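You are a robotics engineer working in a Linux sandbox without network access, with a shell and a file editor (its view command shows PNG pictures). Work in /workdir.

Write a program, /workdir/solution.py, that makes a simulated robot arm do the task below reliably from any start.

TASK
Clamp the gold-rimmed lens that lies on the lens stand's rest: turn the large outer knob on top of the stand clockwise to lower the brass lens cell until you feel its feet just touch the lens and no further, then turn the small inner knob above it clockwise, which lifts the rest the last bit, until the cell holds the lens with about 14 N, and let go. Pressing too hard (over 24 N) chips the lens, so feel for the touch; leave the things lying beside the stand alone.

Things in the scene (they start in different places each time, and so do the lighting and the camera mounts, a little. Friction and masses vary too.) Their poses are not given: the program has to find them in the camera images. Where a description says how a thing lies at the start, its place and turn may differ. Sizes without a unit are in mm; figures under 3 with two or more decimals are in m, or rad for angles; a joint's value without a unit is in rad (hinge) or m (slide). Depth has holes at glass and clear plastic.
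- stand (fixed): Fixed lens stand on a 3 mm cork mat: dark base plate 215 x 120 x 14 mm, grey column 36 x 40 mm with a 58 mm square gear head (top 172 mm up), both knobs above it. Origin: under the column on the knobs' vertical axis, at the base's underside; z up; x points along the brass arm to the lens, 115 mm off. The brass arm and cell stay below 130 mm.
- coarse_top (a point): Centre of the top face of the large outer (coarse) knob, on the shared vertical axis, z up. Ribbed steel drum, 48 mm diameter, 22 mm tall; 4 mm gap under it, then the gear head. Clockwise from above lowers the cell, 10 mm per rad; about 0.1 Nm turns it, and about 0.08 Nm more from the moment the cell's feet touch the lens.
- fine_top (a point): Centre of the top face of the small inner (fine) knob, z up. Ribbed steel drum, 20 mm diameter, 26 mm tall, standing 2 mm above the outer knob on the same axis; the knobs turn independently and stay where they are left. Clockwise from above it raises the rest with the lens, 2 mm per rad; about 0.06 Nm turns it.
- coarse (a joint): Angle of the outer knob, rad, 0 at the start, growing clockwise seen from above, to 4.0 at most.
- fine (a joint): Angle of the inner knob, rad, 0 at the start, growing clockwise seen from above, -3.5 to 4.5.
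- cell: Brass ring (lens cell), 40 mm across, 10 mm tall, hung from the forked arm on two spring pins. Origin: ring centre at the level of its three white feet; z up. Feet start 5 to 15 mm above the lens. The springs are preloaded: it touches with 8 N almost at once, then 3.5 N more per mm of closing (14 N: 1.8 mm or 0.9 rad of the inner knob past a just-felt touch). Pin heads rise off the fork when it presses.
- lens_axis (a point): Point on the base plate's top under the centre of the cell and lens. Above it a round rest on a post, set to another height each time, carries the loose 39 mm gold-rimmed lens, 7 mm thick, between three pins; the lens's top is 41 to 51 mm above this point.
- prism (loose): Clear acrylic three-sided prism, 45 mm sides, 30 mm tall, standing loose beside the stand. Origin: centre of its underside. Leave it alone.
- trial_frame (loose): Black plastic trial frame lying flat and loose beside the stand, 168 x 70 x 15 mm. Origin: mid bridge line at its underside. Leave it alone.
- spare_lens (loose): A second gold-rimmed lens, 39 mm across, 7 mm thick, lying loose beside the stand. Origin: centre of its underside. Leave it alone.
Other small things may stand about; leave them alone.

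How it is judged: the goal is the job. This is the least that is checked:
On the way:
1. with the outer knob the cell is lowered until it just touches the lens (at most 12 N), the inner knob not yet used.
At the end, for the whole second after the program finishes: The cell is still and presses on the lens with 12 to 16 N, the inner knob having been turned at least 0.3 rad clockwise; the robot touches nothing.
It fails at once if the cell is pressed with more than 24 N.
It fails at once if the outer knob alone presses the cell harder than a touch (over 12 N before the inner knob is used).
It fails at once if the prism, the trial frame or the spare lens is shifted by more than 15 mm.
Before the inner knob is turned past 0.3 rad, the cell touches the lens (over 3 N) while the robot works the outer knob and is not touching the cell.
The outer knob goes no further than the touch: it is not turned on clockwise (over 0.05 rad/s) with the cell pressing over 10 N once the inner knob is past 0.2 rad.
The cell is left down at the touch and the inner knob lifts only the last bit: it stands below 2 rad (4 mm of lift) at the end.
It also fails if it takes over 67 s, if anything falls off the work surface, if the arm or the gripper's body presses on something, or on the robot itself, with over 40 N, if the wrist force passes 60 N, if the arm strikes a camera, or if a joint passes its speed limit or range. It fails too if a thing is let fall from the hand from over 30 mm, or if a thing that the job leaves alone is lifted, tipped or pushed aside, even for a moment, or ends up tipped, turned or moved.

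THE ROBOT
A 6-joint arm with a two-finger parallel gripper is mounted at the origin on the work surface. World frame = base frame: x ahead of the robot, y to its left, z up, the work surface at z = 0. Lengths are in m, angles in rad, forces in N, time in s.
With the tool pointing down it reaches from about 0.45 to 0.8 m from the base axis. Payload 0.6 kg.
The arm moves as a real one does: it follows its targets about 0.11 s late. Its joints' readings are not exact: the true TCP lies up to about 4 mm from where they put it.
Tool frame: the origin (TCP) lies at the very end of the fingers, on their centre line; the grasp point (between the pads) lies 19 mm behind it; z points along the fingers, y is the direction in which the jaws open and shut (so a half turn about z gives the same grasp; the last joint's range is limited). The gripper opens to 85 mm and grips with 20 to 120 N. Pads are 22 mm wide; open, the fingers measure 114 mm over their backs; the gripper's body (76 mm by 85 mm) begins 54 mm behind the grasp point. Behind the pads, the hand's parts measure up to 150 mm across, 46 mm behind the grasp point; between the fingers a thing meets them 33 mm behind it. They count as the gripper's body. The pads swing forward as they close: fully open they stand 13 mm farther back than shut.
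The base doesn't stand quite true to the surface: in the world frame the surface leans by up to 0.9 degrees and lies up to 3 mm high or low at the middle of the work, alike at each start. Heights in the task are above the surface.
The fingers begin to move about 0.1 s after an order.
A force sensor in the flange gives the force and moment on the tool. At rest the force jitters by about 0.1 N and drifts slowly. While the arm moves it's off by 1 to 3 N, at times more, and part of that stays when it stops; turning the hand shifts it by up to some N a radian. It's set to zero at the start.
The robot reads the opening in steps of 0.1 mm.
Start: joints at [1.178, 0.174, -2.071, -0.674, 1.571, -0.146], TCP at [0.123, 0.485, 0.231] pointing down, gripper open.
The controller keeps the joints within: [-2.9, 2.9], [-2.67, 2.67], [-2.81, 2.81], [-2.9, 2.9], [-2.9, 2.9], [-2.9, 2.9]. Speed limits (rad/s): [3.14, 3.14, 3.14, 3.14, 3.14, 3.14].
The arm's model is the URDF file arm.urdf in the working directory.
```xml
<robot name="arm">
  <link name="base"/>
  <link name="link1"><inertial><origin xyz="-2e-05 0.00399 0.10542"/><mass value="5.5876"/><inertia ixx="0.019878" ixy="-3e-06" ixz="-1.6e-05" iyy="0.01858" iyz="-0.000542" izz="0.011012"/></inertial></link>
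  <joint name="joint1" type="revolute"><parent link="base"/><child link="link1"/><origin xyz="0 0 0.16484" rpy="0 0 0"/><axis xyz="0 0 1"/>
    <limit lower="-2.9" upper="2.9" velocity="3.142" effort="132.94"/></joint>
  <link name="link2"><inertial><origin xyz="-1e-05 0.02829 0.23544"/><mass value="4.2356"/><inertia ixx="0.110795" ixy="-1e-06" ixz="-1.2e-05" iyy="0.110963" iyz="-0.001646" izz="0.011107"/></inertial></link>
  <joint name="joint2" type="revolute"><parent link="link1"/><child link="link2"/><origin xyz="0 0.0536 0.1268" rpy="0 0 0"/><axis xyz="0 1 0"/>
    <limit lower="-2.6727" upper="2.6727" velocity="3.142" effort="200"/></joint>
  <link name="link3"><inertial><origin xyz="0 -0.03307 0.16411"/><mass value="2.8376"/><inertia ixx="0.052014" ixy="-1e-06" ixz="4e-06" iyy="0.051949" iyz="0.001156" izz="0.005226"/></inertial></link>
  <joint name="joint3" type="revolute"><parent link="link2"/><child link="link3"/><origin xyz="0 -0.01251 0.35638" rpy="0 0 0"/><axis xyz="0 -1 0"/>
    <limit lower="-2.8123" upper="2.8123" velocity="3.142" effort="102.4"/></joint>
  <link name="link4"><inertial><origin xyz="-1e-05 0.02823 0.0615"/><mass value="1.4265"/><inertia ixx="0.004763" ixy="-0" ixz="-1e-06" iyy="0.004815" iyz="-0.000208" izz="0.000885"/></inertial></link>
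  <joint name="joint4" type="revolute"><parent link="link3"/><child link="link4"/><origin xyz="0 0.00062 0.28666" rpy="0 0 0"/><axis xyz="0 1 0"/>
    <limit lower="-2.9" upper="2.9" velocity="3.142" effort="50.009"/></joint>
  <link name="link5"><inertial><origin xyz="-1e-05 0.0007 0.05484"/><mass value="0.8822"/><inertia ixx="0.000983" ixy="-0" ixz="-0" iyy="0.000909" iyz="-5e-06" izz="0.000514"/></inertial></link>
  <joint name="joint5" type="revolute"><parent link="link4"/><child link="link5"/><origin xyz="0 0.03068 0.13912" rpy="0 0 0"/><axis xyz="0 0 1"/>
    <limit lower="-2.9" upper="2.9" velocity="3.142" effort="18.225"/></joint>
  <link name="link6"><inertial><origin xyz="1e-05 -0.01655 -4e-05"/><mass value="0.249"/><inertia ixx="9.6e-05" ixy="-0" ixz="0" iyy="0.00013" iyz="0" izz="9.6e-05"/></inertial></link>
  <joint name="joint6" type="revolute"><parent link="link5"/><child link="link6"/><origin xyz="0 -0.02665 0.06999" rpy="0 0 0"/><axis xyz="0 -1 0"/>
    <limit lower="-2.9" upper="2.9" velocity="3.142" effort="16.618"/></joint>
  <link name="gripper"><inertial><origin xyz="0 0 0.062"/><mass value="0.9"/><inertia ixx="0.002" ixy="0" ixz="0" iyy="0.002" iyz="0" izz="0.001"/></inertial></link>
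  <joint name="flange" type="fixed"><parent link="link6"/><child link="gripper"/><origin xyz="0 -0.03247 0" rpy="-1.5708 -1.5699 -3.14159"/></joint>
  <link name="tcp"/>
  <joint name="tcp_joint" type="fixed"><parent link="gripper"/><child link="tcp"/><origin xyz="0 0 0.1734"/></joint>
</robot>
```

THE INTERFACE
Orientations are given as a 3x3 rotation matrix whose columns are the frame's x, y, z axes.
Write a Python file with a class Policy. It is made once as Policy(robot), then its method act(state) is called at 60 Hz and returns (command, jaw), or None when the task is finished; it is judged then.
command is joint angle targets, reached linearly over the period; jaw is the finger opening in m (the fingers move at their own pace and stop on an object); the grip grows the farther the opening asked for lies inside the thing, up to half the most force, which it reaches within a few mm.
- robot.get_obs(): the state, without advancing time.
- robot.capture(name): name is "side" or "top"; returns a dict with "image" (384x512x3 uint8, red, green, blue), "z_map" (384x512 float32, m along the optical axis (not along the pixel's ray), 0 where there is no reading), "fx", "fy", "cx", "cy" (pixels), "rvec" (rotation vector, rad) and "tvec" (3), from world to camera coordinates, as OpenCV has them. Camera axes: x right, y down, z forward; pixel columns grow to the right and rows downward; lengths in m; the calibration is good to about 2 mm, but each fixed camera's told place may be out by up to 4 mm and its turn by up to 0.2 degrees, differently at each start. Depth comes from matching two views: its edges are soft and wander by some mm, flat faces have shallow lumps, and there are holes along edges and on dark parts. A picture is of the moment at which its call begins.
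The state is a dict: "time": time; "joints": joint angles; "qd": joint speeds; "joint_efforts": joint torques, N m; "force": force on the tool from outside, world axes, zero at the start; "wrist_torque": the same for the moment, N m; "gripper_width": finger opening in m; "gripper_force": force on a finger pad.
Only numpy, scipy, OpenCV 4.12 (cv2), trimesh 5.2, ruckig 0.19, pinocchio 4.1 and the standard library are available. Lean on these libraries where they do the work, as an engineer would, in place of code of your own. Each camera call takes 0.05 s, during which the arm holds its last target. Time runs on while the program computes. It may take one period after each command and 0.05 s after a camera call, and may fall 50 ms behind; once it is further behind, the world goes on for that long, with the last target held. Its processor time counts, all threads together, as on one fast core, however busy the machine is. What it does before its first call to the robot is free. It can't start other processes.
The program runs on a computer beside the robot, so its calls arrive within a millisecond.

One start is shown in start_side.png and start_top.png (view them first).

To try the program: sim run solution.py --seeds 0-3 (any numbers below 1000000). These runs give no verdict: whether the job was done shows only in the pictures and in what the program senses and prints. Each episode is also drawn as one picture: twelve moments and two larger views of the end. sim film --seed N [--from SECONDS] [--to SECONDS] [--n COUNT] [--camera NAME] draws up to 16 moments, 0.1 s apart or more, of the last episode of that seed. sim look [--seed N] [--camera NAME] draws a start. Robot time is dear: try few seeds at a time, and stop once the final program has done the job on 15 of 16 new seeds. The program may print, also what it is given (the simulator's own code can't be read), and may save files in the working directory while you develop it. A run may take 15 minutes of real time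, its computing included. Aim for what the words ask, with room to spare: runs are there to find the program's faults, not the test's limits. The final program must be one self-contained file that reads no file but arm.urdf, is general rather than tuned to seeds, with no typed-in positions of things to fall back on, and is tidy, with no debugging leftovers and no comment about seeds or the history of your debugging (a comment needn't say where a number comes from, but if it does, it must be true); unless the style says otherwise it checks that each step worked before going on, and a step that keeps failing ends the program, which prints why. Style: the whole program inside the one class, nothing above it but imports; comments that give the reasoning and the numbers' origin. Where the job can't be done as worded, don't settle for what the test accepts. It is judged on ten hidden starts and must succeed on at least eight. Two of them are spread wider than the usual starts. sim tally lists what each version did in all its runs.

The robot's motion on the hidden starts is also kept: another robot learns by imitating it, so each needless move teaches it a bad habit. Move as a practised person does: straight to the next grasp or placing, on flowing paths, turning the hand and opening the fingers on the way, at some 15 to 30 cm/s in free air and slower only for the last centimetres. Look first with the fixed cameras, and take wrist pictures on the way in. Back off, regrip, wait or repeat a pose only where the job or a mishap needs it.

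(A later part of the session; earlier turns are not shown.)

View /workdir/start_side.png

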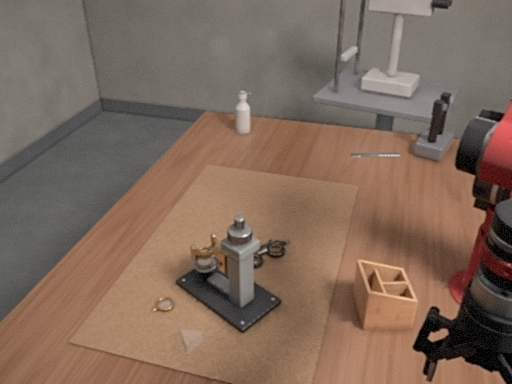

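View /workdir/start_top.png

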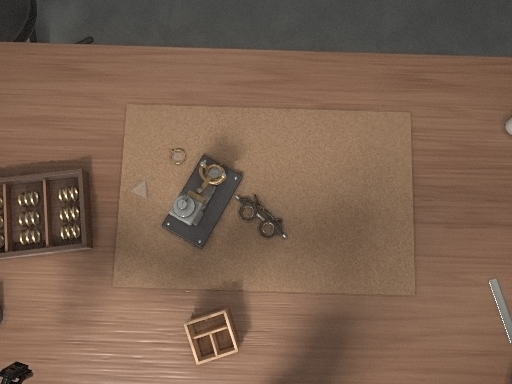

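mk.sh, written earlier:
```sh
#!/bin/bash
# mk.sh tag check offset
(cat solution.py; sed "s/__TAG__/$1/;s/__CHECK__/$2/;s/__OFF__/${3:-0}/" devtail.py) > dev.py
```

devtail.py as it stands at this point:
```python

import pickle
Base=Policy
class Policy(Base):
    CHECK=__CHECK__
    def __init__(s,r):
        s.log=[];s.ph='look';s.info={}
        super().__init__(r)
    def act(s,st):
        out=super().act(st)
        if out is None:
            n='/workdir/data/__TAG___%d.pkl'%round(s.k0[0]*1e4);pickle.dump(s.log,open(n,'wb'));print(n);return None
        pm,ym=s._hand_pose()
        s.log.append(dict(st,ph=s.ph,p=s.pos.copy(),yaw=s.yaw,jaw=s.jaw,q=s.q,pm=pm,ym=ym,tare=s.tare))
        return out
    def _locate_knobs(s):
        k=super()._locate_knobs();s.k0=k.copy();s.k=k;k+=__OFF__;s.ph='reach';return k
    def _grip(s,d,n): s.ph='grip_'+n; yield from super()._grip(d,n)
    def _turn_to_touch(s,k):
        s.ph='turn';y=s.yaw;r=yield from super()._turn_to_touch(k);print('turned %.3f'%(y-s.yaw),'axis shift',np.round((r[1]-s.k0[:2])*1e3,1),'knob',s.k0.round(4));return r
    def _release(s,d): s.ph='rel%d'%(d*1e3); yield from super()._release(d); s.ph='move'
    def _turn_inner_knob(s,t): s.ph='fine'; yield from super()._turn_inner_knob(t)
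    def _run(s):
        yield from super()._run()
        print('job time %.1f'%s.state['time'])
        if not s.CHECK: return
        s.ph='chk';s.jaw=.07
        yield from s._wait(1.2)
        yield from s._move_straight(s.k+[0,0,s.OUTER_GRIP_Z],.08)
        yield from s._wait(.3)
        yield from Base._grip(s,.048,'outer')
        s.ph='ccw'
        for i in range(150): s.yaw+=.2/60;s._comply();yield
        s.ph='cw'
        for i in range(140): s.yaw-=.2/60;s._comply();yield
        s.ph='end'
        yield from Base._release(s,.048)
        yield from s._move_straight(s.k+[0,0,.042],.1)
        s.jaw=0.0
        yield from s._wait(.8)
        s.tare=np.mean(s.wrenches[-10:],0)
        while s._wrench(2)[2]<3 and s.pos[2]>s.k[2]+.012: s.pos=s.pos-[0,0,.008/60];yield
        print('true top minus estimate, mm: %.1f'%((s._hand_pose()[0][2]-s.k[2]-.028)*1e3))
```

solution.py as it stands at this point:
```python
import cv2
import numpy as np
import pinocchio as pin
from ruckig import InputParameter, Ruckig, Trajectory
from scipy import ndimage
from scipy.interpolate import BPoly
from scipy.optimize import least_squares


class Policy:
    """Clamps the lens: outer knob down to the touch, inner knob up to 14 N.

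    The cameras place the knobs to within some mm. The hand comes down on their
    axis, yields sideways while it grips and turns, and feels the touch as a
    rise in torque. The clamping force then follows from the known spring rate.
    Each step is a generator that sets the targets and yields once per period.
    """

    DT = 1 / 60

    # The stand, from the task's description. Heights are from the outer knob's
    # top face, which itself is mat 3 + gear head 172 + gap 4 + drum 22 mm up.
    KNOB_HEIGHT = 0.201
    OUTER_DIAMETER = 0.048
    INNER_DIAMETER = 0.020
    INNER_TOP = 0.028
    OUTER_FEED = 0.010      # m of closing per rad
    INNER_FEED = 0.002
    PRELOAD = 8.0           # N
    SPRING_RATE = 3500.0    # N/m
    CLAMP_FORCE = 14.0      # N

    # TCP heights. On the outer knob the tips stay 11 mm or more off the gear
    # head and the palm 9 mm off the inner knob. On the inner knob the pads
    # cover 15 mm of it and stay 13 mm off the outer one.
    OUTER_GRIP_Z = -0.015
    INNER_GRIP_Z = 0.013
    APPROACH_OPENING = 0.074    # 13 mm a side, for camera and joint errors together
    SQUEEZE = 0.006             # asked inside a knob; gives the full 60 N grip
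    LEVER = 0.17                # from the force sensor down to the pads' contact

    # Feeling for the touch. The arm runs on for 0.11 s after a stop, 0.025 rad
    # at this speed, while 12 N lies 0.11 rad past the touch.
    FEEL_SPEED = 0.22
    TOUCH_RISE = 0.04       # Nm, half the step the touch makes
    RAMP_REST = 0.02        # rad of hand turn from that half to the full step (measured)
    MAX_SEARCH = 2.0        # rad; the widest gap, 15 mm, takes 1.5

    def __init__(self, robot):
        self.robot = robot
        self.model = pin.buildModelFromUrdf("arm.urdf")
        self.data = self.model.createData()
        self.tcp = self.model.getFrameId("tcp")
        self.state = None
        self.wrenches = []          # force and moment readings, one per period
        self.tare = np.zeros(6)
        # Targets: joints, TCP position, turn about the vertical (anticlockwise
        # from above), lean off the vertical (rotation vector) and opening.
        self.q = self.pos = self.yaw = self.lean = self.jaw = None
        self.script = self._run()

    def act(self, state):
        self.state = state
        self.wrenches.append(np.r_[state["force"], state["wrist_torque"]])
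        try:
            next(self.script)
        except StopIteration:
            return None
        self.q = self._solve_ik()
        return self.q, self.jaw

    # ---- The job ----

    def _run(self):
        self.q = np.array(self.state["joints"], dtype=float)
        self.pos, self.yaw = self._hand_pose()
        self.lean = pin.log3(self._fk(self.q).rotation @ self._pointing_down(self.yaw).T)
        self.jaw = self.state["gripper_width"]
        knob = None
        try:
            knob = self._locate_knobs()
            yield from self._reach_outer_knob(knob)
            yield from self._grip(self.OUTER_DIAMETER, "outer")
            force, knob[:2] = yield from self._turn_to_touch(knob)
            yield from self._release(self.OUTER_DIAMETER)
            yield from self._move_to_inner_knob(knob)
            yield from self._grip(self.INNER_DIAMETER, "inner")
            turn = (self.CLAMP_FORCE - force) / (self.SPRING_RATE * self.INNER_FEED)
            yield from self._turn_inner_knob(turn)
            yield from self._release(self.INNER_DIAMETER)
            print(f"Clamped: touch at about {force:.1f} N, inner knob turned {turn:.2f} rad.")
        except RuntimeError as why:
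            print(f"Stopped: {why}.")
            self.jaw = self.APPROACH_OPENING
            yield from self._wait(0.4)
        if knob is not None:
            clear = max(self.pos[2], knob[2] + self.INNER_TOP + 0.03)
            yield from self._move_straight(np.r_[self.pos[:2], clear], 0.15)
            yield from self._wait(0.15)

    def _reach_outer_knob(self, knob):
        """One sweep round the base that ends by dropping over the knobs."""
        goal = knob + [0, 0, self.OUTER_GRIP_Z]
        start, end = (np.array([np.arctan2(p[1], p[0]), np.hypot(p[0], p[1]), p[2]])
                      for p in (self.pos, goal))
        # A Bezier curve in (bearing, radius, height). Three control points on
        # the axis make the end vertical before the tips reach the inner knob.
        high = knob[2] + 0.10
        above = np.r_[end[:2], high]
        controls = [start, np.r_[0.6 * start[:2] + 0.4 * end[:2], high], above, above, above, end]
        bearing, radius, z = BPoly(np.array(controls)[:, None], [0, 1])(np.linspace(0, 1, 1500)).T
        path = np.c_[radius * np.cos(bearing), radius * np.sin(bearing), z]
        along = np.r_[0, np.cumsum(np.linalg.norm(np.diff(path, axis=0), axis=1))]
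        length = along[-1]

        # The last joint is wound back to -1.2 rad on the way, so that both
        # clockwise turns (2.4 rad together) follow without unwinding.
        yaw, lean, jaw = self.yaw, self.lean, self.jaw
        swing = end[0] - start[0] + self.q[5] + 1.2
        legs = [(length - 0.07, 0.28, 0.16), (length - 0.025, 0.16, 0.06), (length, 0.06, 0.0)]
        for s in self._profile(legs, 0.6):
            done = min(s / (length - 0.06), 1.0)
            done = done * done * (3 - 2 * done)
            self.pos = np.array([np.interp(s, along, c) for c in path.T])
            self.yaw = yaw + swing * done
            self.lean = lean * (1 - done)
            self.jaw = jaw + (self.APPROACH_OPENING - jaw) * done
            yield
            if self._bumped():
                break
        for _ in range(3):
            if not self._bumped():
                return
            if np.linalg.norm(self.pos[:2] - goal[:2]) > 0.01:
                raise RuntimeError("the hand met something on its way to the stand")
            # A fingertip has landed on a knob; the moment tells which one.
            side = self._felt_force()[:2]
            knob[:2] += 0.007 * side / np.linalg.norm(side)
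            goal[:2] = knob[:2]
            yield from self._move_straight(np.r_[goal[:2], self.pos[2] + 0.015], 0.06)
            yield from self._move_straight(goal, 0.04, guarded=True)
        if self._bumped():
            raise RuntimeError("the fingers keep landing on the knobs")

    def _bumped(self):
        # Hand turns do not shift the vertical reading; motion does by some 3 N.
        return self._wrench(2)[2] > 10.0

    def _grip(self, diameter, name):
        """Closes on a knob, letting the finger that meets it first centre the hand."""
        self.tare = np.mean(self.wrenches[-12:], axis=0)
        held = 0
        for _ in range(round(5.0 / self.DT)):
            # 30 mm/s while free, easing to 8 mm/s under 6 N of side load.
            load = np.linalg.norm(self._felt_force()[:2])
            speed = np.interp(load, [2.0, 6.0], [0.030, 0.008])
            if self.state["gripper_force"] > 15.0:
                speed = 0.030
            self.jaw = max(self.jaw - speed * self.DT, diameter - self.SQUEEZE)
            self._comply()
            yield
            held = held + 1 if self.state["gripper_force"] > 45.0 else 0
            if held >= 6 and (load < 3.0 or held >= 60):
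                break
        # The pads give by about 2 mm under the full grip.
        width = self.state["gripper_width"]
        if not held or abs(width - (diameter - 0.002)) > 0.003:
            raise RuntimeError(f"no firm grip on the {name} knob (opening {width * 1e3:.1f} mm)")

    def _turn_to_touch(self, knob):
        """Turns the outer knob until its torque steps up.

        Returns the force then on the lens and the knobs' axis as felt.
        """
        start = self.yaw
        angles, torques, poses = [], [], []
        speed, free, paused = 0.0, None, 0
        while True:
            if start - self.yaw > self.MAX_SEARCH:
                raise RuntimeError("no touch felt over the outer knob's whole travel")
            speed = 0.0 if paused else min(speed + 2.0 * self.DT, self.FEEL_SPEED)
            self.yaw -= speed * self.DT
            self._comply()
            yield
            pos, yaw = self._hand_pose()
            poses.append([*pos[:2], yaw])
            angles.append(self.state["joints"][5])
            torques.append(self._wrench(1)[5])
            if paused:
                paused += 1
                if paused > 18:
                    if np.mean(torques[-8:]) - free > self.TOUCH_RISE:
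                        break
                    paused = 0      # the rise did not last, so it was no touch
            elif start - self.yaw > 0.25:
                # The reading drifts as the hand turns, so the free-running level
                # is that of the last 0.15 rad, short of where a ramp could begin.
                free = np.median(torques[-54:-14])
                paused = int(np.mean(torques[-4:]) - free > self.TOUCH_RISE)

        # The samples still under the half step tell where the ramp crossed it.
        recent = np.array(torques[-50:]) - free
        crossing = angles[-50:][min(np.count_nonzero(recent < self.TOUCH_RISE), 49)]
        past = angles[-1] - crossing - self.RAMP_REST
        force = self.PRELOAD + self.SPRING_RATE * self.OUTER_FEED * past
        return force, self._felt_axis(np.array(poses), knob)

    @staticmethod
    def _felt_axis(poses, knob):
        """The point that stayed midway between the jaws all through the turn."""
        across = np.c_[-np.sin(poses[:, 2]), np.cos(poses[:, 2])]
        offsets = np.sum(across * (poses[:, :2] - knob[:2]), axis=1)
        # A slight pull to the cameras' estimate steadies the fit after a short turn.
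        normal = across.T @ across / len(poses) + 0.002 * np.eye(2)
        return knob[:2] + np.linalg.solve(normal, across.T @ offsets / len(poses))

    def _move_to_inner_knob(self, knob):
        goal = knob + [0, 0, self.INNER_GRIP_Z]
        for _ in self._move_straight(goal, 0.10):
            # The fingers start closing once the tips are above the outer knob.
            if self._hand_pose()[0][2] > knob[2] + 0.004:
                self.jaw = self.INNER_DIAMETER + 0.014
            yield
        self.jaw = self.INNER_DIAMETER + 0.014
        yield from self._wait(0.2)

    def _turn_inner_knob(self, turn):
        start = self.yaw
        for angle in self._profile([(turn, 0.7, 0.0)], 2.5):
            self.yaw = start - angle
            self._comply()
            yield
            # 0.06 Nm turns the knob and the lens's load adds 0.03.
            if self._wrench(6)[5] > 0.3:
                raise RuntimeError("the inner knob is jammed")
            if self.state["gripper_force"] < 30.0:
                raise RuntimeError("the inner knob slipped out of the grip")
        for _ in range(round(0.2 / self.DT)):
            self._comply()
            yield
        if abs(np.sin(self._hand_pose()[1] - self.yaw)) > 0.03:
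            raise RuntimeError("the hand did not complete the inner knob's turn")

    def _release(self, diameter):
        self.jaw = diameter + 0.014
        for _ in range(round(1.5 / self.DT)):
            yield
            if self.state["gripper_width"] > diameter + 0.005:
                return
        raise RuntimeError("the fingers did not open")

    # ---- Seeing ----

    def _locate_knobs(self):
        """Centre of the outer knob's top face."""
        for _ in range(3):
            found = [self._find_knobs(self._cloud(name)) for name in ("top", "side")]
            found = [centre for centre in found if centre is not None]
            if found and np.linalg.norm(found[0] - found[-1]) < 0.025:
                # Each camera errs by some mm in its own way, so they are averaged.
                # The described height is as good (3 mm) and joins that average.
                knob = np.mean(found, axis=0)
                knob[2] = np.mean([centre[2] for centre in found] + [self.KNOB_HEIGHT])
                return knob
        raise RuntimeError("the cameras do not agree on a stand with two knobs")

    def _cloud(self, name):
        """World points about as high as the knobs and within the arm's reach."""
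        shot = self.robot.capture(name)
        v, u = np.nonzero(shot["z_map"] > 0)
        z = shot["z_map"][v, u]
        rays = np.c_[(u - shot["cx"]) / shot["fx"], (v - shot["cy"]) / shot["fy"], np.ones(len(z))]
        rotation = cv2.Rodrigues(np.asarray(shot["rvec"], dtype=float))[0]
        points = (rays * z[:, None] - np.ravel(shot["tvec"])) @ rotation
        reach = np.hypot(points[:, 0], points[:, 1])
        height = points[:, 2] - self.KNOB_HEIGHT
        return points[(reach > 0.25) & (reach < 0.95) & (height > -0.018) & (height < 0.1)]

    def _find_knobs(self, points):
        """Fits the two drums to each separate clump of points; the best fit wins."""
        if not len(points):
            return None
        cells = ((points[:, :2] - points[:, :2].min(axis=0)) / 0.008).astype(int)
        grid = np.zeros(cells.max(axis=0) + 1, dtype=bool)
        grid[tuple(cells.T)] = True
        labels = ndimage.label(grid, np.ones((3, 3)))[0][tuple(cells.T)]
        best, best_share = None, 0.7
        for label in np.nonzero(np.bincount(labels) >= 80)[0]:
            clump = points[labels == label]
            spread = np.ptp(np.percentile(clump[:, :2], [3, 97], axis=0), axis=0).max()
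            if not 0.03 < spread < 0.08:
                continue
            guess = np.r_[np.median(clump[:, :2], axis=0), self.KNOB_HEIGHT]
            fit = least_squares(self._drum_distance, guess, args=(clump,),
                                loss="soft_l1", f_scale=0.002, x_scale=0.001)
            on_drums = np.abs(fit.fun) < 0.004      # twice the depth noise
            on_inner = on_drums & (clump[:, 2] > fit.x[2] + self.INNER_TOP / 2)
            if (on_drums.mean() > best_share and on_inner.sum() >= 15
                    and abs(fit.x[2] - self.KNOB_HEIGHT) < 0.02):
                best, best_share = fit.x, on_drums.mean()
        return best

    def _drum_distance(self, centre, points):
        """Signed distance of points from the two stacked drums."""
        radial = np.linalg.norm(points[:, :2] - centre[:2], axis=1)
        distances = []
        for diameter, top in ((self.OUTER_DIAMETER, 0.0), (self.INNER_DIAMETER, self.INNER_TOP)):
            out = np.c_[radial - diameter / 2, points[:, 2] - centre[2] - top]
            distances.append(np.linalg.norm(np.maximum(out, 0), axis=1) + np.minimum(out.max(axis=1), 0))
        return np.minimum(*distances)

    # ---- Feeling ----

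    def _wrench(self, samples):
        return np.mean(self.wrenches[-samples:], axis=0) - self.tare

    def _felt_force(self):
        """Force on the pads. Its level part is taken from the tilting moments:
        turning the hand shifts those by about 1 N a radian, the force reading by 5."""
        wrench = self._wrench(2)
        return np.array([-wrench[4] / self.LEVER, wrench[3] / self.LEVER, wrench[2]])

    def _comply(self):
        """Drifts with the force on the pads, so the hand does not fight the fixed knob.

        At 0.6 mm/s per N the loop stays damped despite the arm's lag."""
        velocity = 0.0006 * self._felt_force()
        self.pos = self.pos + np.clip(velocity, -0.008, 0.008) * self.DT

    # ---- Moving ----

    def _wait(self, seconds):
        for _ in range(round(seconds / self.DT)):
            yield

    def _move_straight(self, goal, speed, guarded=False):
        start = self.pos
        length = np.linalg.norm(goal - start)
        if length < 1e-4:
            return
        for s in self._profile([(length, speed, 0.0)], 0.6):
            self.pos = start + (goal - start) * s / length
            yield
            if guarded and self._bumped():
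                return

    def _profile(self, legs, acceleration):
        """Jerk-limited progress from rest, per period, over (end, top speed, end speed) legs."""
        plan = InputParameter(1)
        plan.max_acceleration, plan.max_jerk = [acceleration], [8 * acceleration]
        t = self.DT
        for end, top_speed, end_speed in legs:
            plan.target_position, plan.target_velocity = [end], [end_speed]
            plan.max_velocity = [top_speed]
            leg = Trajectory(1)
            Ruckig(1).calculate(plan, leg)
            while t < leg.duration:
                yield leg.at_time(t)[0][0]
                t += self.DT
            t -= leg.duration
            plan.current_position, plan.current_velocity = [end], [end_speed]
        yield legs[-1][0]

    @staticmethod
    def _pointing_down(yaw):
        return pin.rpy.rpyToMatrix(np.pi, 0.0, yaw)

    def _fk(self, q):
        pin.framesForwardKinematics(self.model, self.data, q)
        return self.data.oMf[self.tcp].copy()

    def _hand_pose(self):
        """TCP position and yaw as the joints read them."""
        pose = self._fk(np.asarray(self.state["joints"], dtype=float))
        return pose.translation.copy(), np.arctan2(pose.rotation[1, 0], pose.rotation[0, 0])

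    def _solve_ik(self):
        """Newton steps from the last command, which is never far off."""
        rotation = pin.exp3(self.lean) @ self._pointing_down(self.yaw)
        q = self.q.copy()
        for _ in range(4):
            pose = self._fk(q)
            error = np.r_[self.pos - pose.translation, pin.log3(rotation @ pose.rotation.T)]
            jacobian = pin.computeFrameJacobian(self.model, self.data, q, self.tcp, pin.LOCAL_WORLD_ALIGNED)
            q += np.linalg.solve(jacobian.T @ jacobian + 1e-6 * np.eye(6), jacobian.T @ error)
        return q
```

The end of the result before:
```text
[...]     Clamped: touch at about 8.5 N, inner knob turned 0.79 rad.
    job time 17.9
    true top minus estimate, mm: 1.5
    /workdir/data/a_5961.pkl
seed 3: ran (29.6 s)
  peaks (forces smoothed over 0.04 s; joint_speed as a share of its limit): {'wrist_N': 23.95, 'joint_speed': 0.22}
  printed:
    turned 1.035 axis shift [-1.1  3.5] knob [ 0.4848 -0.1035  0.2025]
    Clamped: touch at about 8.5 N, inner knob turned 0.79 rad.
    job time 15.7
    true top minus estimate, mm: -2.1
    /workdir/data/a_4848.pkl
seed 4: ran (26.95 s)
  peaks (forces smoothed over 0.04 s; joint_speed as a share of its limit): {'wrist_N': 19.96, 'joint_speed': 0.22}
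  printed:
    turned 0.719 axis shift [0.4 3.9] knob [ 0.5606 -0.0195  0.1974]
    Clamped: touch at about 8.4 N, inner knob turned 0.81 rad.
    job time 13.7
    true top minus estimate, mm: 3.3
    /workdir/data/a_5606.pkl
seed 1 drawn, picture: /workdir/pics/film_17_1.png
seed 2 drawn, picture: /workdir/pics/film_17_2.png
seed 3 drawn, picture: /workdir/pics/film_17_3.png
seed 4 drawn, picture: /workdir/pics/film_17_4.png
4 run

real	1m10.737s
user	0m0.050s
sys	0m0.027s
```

```bash
cd /workdir; python3 plot.py data/a_5961.pkl 0 18; cat > chk.py <<'E'
import pickle,sys,numpy as np,cv2
fs=sys.argv[1:];W,H=900,330
ims=[]
for f in fs:
    L=pickle.load(open(f,'rb'));row=[]
    for phs,x0,x1 in((('turn',),None,None),(('ccw','cw'),-.52,.03)):
        im=np.full((H,W,3),255,np.uint8)
        S=[l for l in L if l['ph'] in phs]
        if not S: row.append(im);continue
        a=np.array([l['joints'][5] for l in S]);a-=a[0]
        tz=np.array([l['wrist_torque'][2]-l['tare'][5] for l in S]);e=np.array([l['joint_efforts'][5] for l in S])
        if x0 is None:x0,x1=0,a.max()+.02
        X=lambda a:(40+(a-x0)/(x1-x0)*(W-50)).astype(int);Y=lambda t:(H-(t+.2)/.55*H).astype(int)
        for v in np.arange(-.2,.35,.05):y=int(Y(np.array(v)));cv2.line(im,(40,y),(W,y),(220,)*3);cv2.putText(im,'%.2f'%v,(0,y),0,.4,(0,0,0))
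        for v in np.arange(np.ceil(x0*20)/20,x1,.05):x=int(X(np.array(v)));cv2.line(im,(x,0),(x,H),(220,)*3);cv2.putText(im,'%d'%round(v*100),(x,H-3),0,.35,(0,0,0))
        cv2.polylines(im,[np.c_[X(a),Y(tz)].astype(np.int32)],False,(0,0,220),1,cv2.LINE_AA)
        if len(phs)==1:cv2.polylines(im,[np.c_[X(a),Y(e-.3)].astype(np.int32)],False,(0,150,0),1,cv2.LINE_AA)
        cv2.putText(im,f,(60,15),0,.5,(0,0,0));row.append(im)
    ims.append(np.hstack(row))
cv2.imwrite('o2.png',np.vstack(ims))
E
python3 chk.py data/a_*
```

View /workdir/o.png

View /workdir/o2.png

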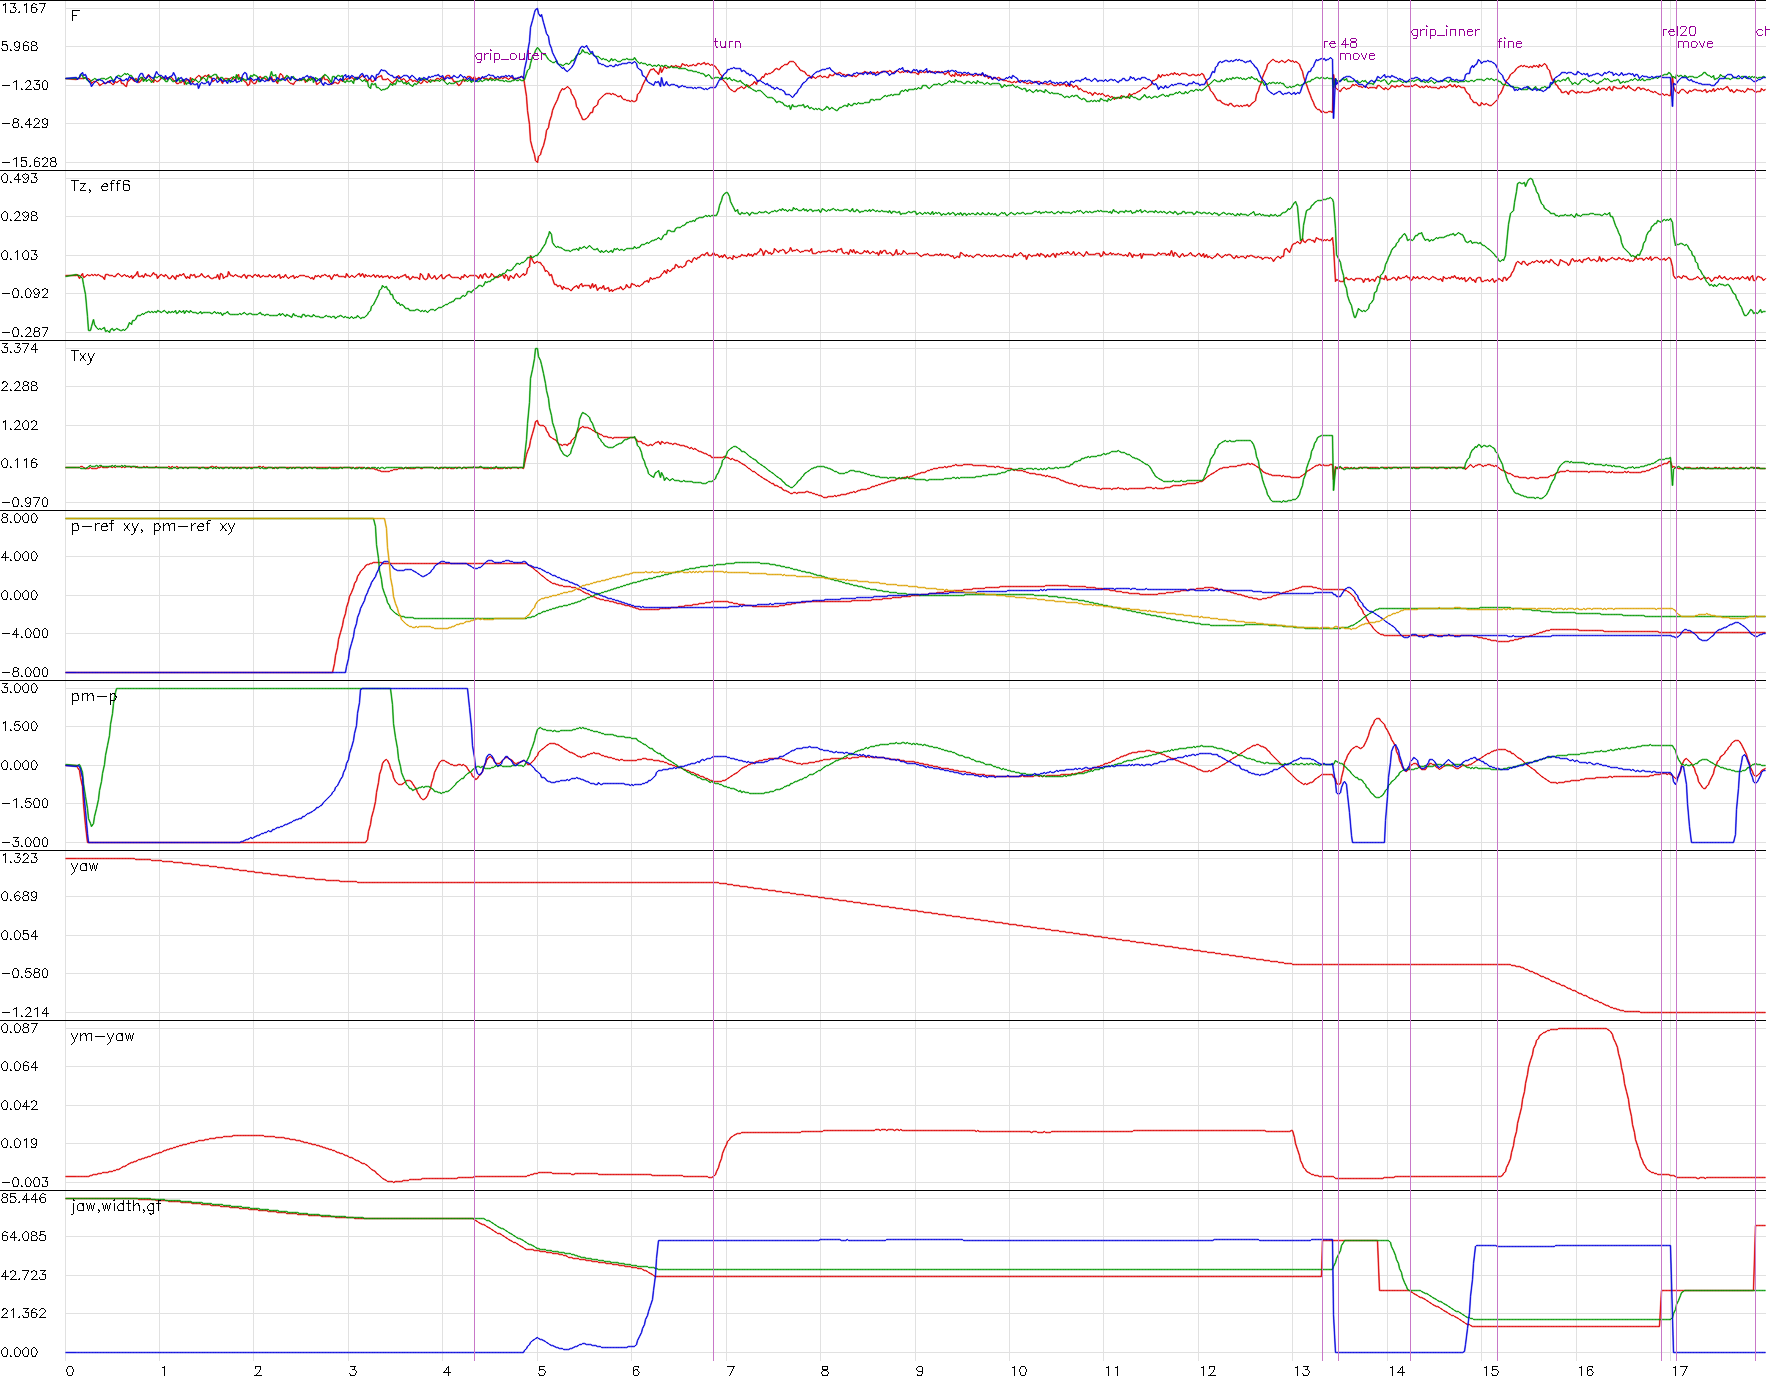

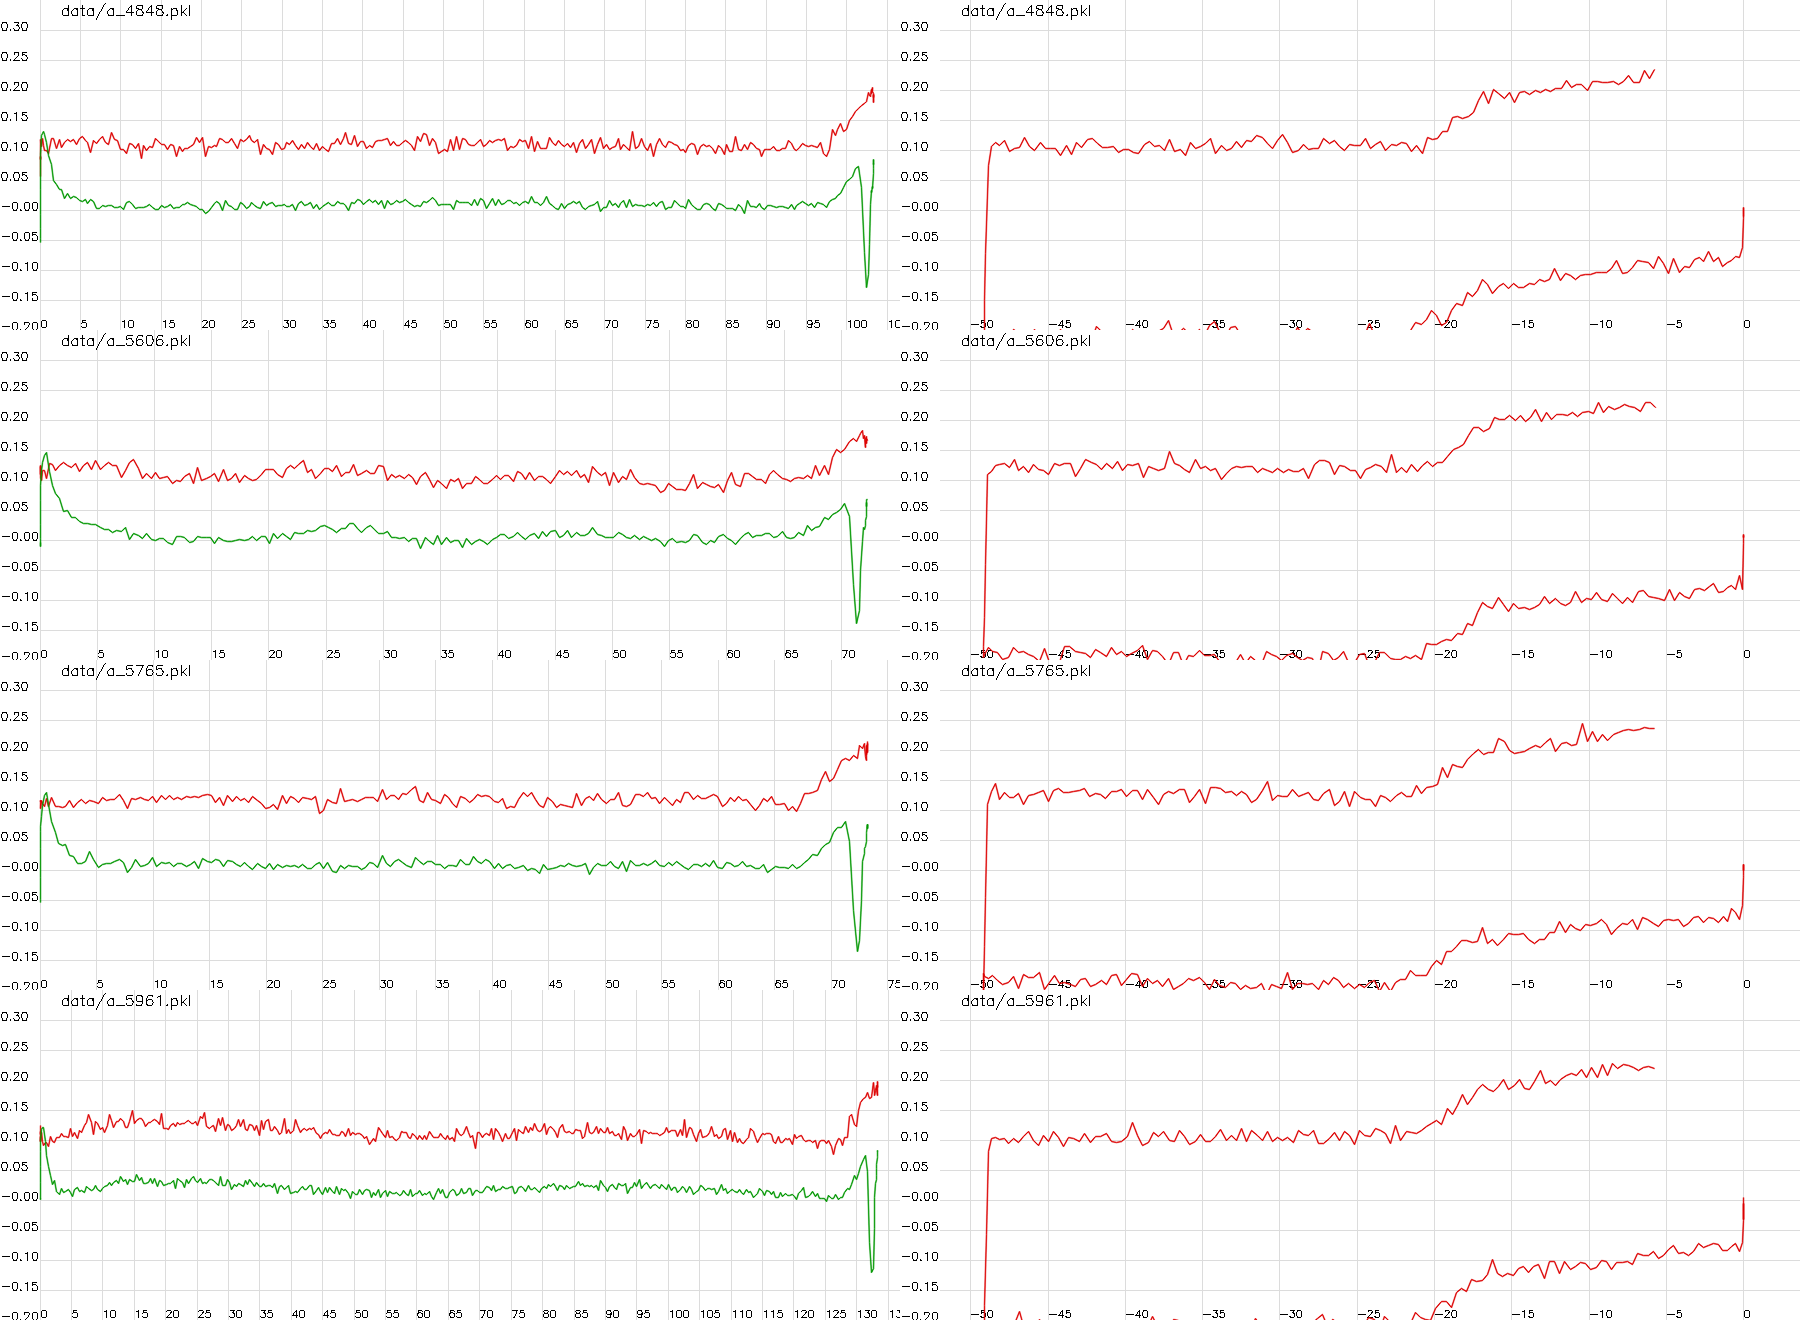

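```bash
cd /workdir; python3 - <<'E'
s=open('solution.py').read()
a=s.index("        start = self.yaw\n        angles, torques");b=s.index("    @staticmethod\n    def _felt_axis")
s=s[:a]+'''        start, speed = self.yaw, 0.0
        angles, torques, poses = [], [], []
        while start - self.yaw < self.MAX_SEARCH:
            speed = min(speed + 2.0 * self.DT, self.FEEL_SPEED)
            self.yaw -= speed * self.DT
            self._comply()
            yield
            pos, yaw = self._hand_pose()
            poses.append([*pos[:2], yaw])
            angles.append(self.state["joints"][5])
            torques.append(self._wrench(1)[5])
            self._check_turning("outer")
            if len(torques) < 40:
                continue
            # The reading drifts as the hand turns, so the free-running level is
            # that of the last 0.15 rad, short of where a step could have begun.
            free = np.median(torques[15:-14][-40:])
            if np.mean(torques[-4:]) - free < self.TOUCH_RISE:
                continue
            halfway = np.mean(angles[-4:])
            # Once the hand has run out, a true touch still holds the torque up.
            yield from self._hold(0.3)
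            if self._wrench(8)[5] - free > self.TOUCH_RISE:
                past = self.state["joints"][5] - halfway - self.STEP_REST
                force = self.PRELOAD + self.SPRING_RATE * self.OUTER_FEED * past
                return force, self._felt_axis(np.array(poses), knob)
            speed = 0.0
        raise RuntimeError("no touch felt within the widest gap")

'''+s[b:]
s=s.replace('''    RAMP_REST = 0.02        # rad of hand turn from that half to the full step (measured)''','''    STEP_REST = 0.02        # rad from that half to the full step (measured)''')
a=s.index("            # 0.06 Nm turns the knob and");b=s.index("        if abs(np.sin(self._hand_pose()")
s=s[:a]+'''            self._check_turning("inner")
        yield from self._hold(0.2)
'''+s[b:]
s=s.replace('''    def _release(self''','''    def _check_turning(self, name):
        # The job needs 0.2 Nm at most; 0.34 on the outer knob would chip the lens.
        if self._wrench(6)[5] > 0.3:
            raise RuntimeError(f"the {name} knob is too hard to turn")
        if self.state["gripper_force"] < 30.0:
            raise RuntimeError(f"the {name} knob slipped out of the grip")

    def _release(self''')
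a=s.index("    def _comply");b=s.index("    # ---- Moving")
s=s[:a]+'''    def _comply(self):
        """Drifts with the force on the pads, so the hand does not fight the fixed knob.

        Force alone would make the lagging servos hunt; drawing the target
        towards where the hand really is damps that.
        """
        velocity = 0.0006 * self._felt_force() + 4.0 * (self._hand_pose()[0] - self.pos)
        self.pos = self.pos + np.clip(velocity, -0.012, 0.012) * self.DT

    def _hold(self, seconds):
        for _ in range(round(seconds / self.DT)):
            self._comply()
            yield

'''+s[b:]
s=s.replace('''            goal[:2] = knob[:2]
''','''            goal[:2] = knob[:2]
            self.pos = self._hand_pose()[0]
''')
s=s.replace("# 30 mm/s while free, easing to 8 mm/s under 6 N of side load.","# 25 mm/s while free, easing to 10 mm/s under 6 N of side load.").replace("[0.030, 0.008]","[0.025, 0.010]").replace("speed = 0.030","speed = 0.025")
open('solution.py','w').write(s)
t=open('devtail.py').read()
t=t.replace("k+=__OFF__;","y=np.arctan2(k[1],k[0])+1.05;o=__OFF__;k+=s._pointing_down(y)@np.array(o)*1e-3;")
open('devtail.py','w').write(t)
E
sed -i 's/${3:-0}/${3:-[0,0,0]}/' mk.sh
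./mk.sh b True; sim run dev.py --seeds 2 | grep -v drawn;  ./mk.sh s True '[7,0,0]'; sim run dev.py --seeds 0,4| grep -v drawn; ./mk.sh t False '[0,17,0]'; sim run dev.py --seeds 1| grep -v drawn; python3 chk.py data/[bst]_*;python3 plot.py data/b_5961.pkl 0 18
```

View /workdir/o.png

View /workdir/o2.png

```text
seed 2: ran (31.22 s)
  peaks (forces smoothed over 0.04 s; joint_speed as a share of its limit): {'wrist_N': 18.45, 'joint_speed': 0.22}
  printed:
    turned 1.339 axis shift [-7.4  1.1] knob [ 0.5961 -0.0809  0.1987]
    Clamped: touch at about 8.3 N, inner knob turned 0.82 rad.
    job time 17.6
    true top minus estimate, mm: 1.5
    /workdir/data/b_5961.pkl
1 run
seed 0: ran (28.57 s)
  peaks (forces smoothed over 0.04 s; joint_speed as a share of its limit): {'wrist_N': 18.74, 'joint_speed': 0.22}
  printed:
    turned 0.943 axis shift [-3.   3.9] knob [0.5024 0.009  0.2002]
    Clamped: touch at about 8.3 N, inner knob turned 0.82 rad.
    job time 14.8
    true top minus estimate, mm: 0.7
    /workdir/data/s_5024.pkl
seed 4: ran (27.12 s)
  peaks (forces smoothed over 0.04 s; joint_speed as a share of its limit): {'wrist_N': 18.82, 'joint_speed': 0.22}
  printed:
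    turned 0.727 axis shift [0.6 4. ] knob [ 0.5606 -0.0195  0.1974]
    Clamped: touch at about 8.3 N, inner knob turned 0.82 rad.
    job time 13.7
    true top minus estimate, mm: 3.2
    /workdir/data/s_5606.pkl
2 run
seed 1: ran (16.65 s)
  peaks (forces smoothed over 0.04 s; joint_speed as a share of its limit): {'wrist_N': 19.22, 'joint_speed': 0.22}
  printed:
    turned 0.675 axis shift [-0.7  1.4] knob [0.5765 0.1609 0.1999]
    Clamped: touch at about 8.3 N, inner knob turned 0.81 rad.
    job time 15.3
    /workdir/data/t_5765.pkl
1 run
```

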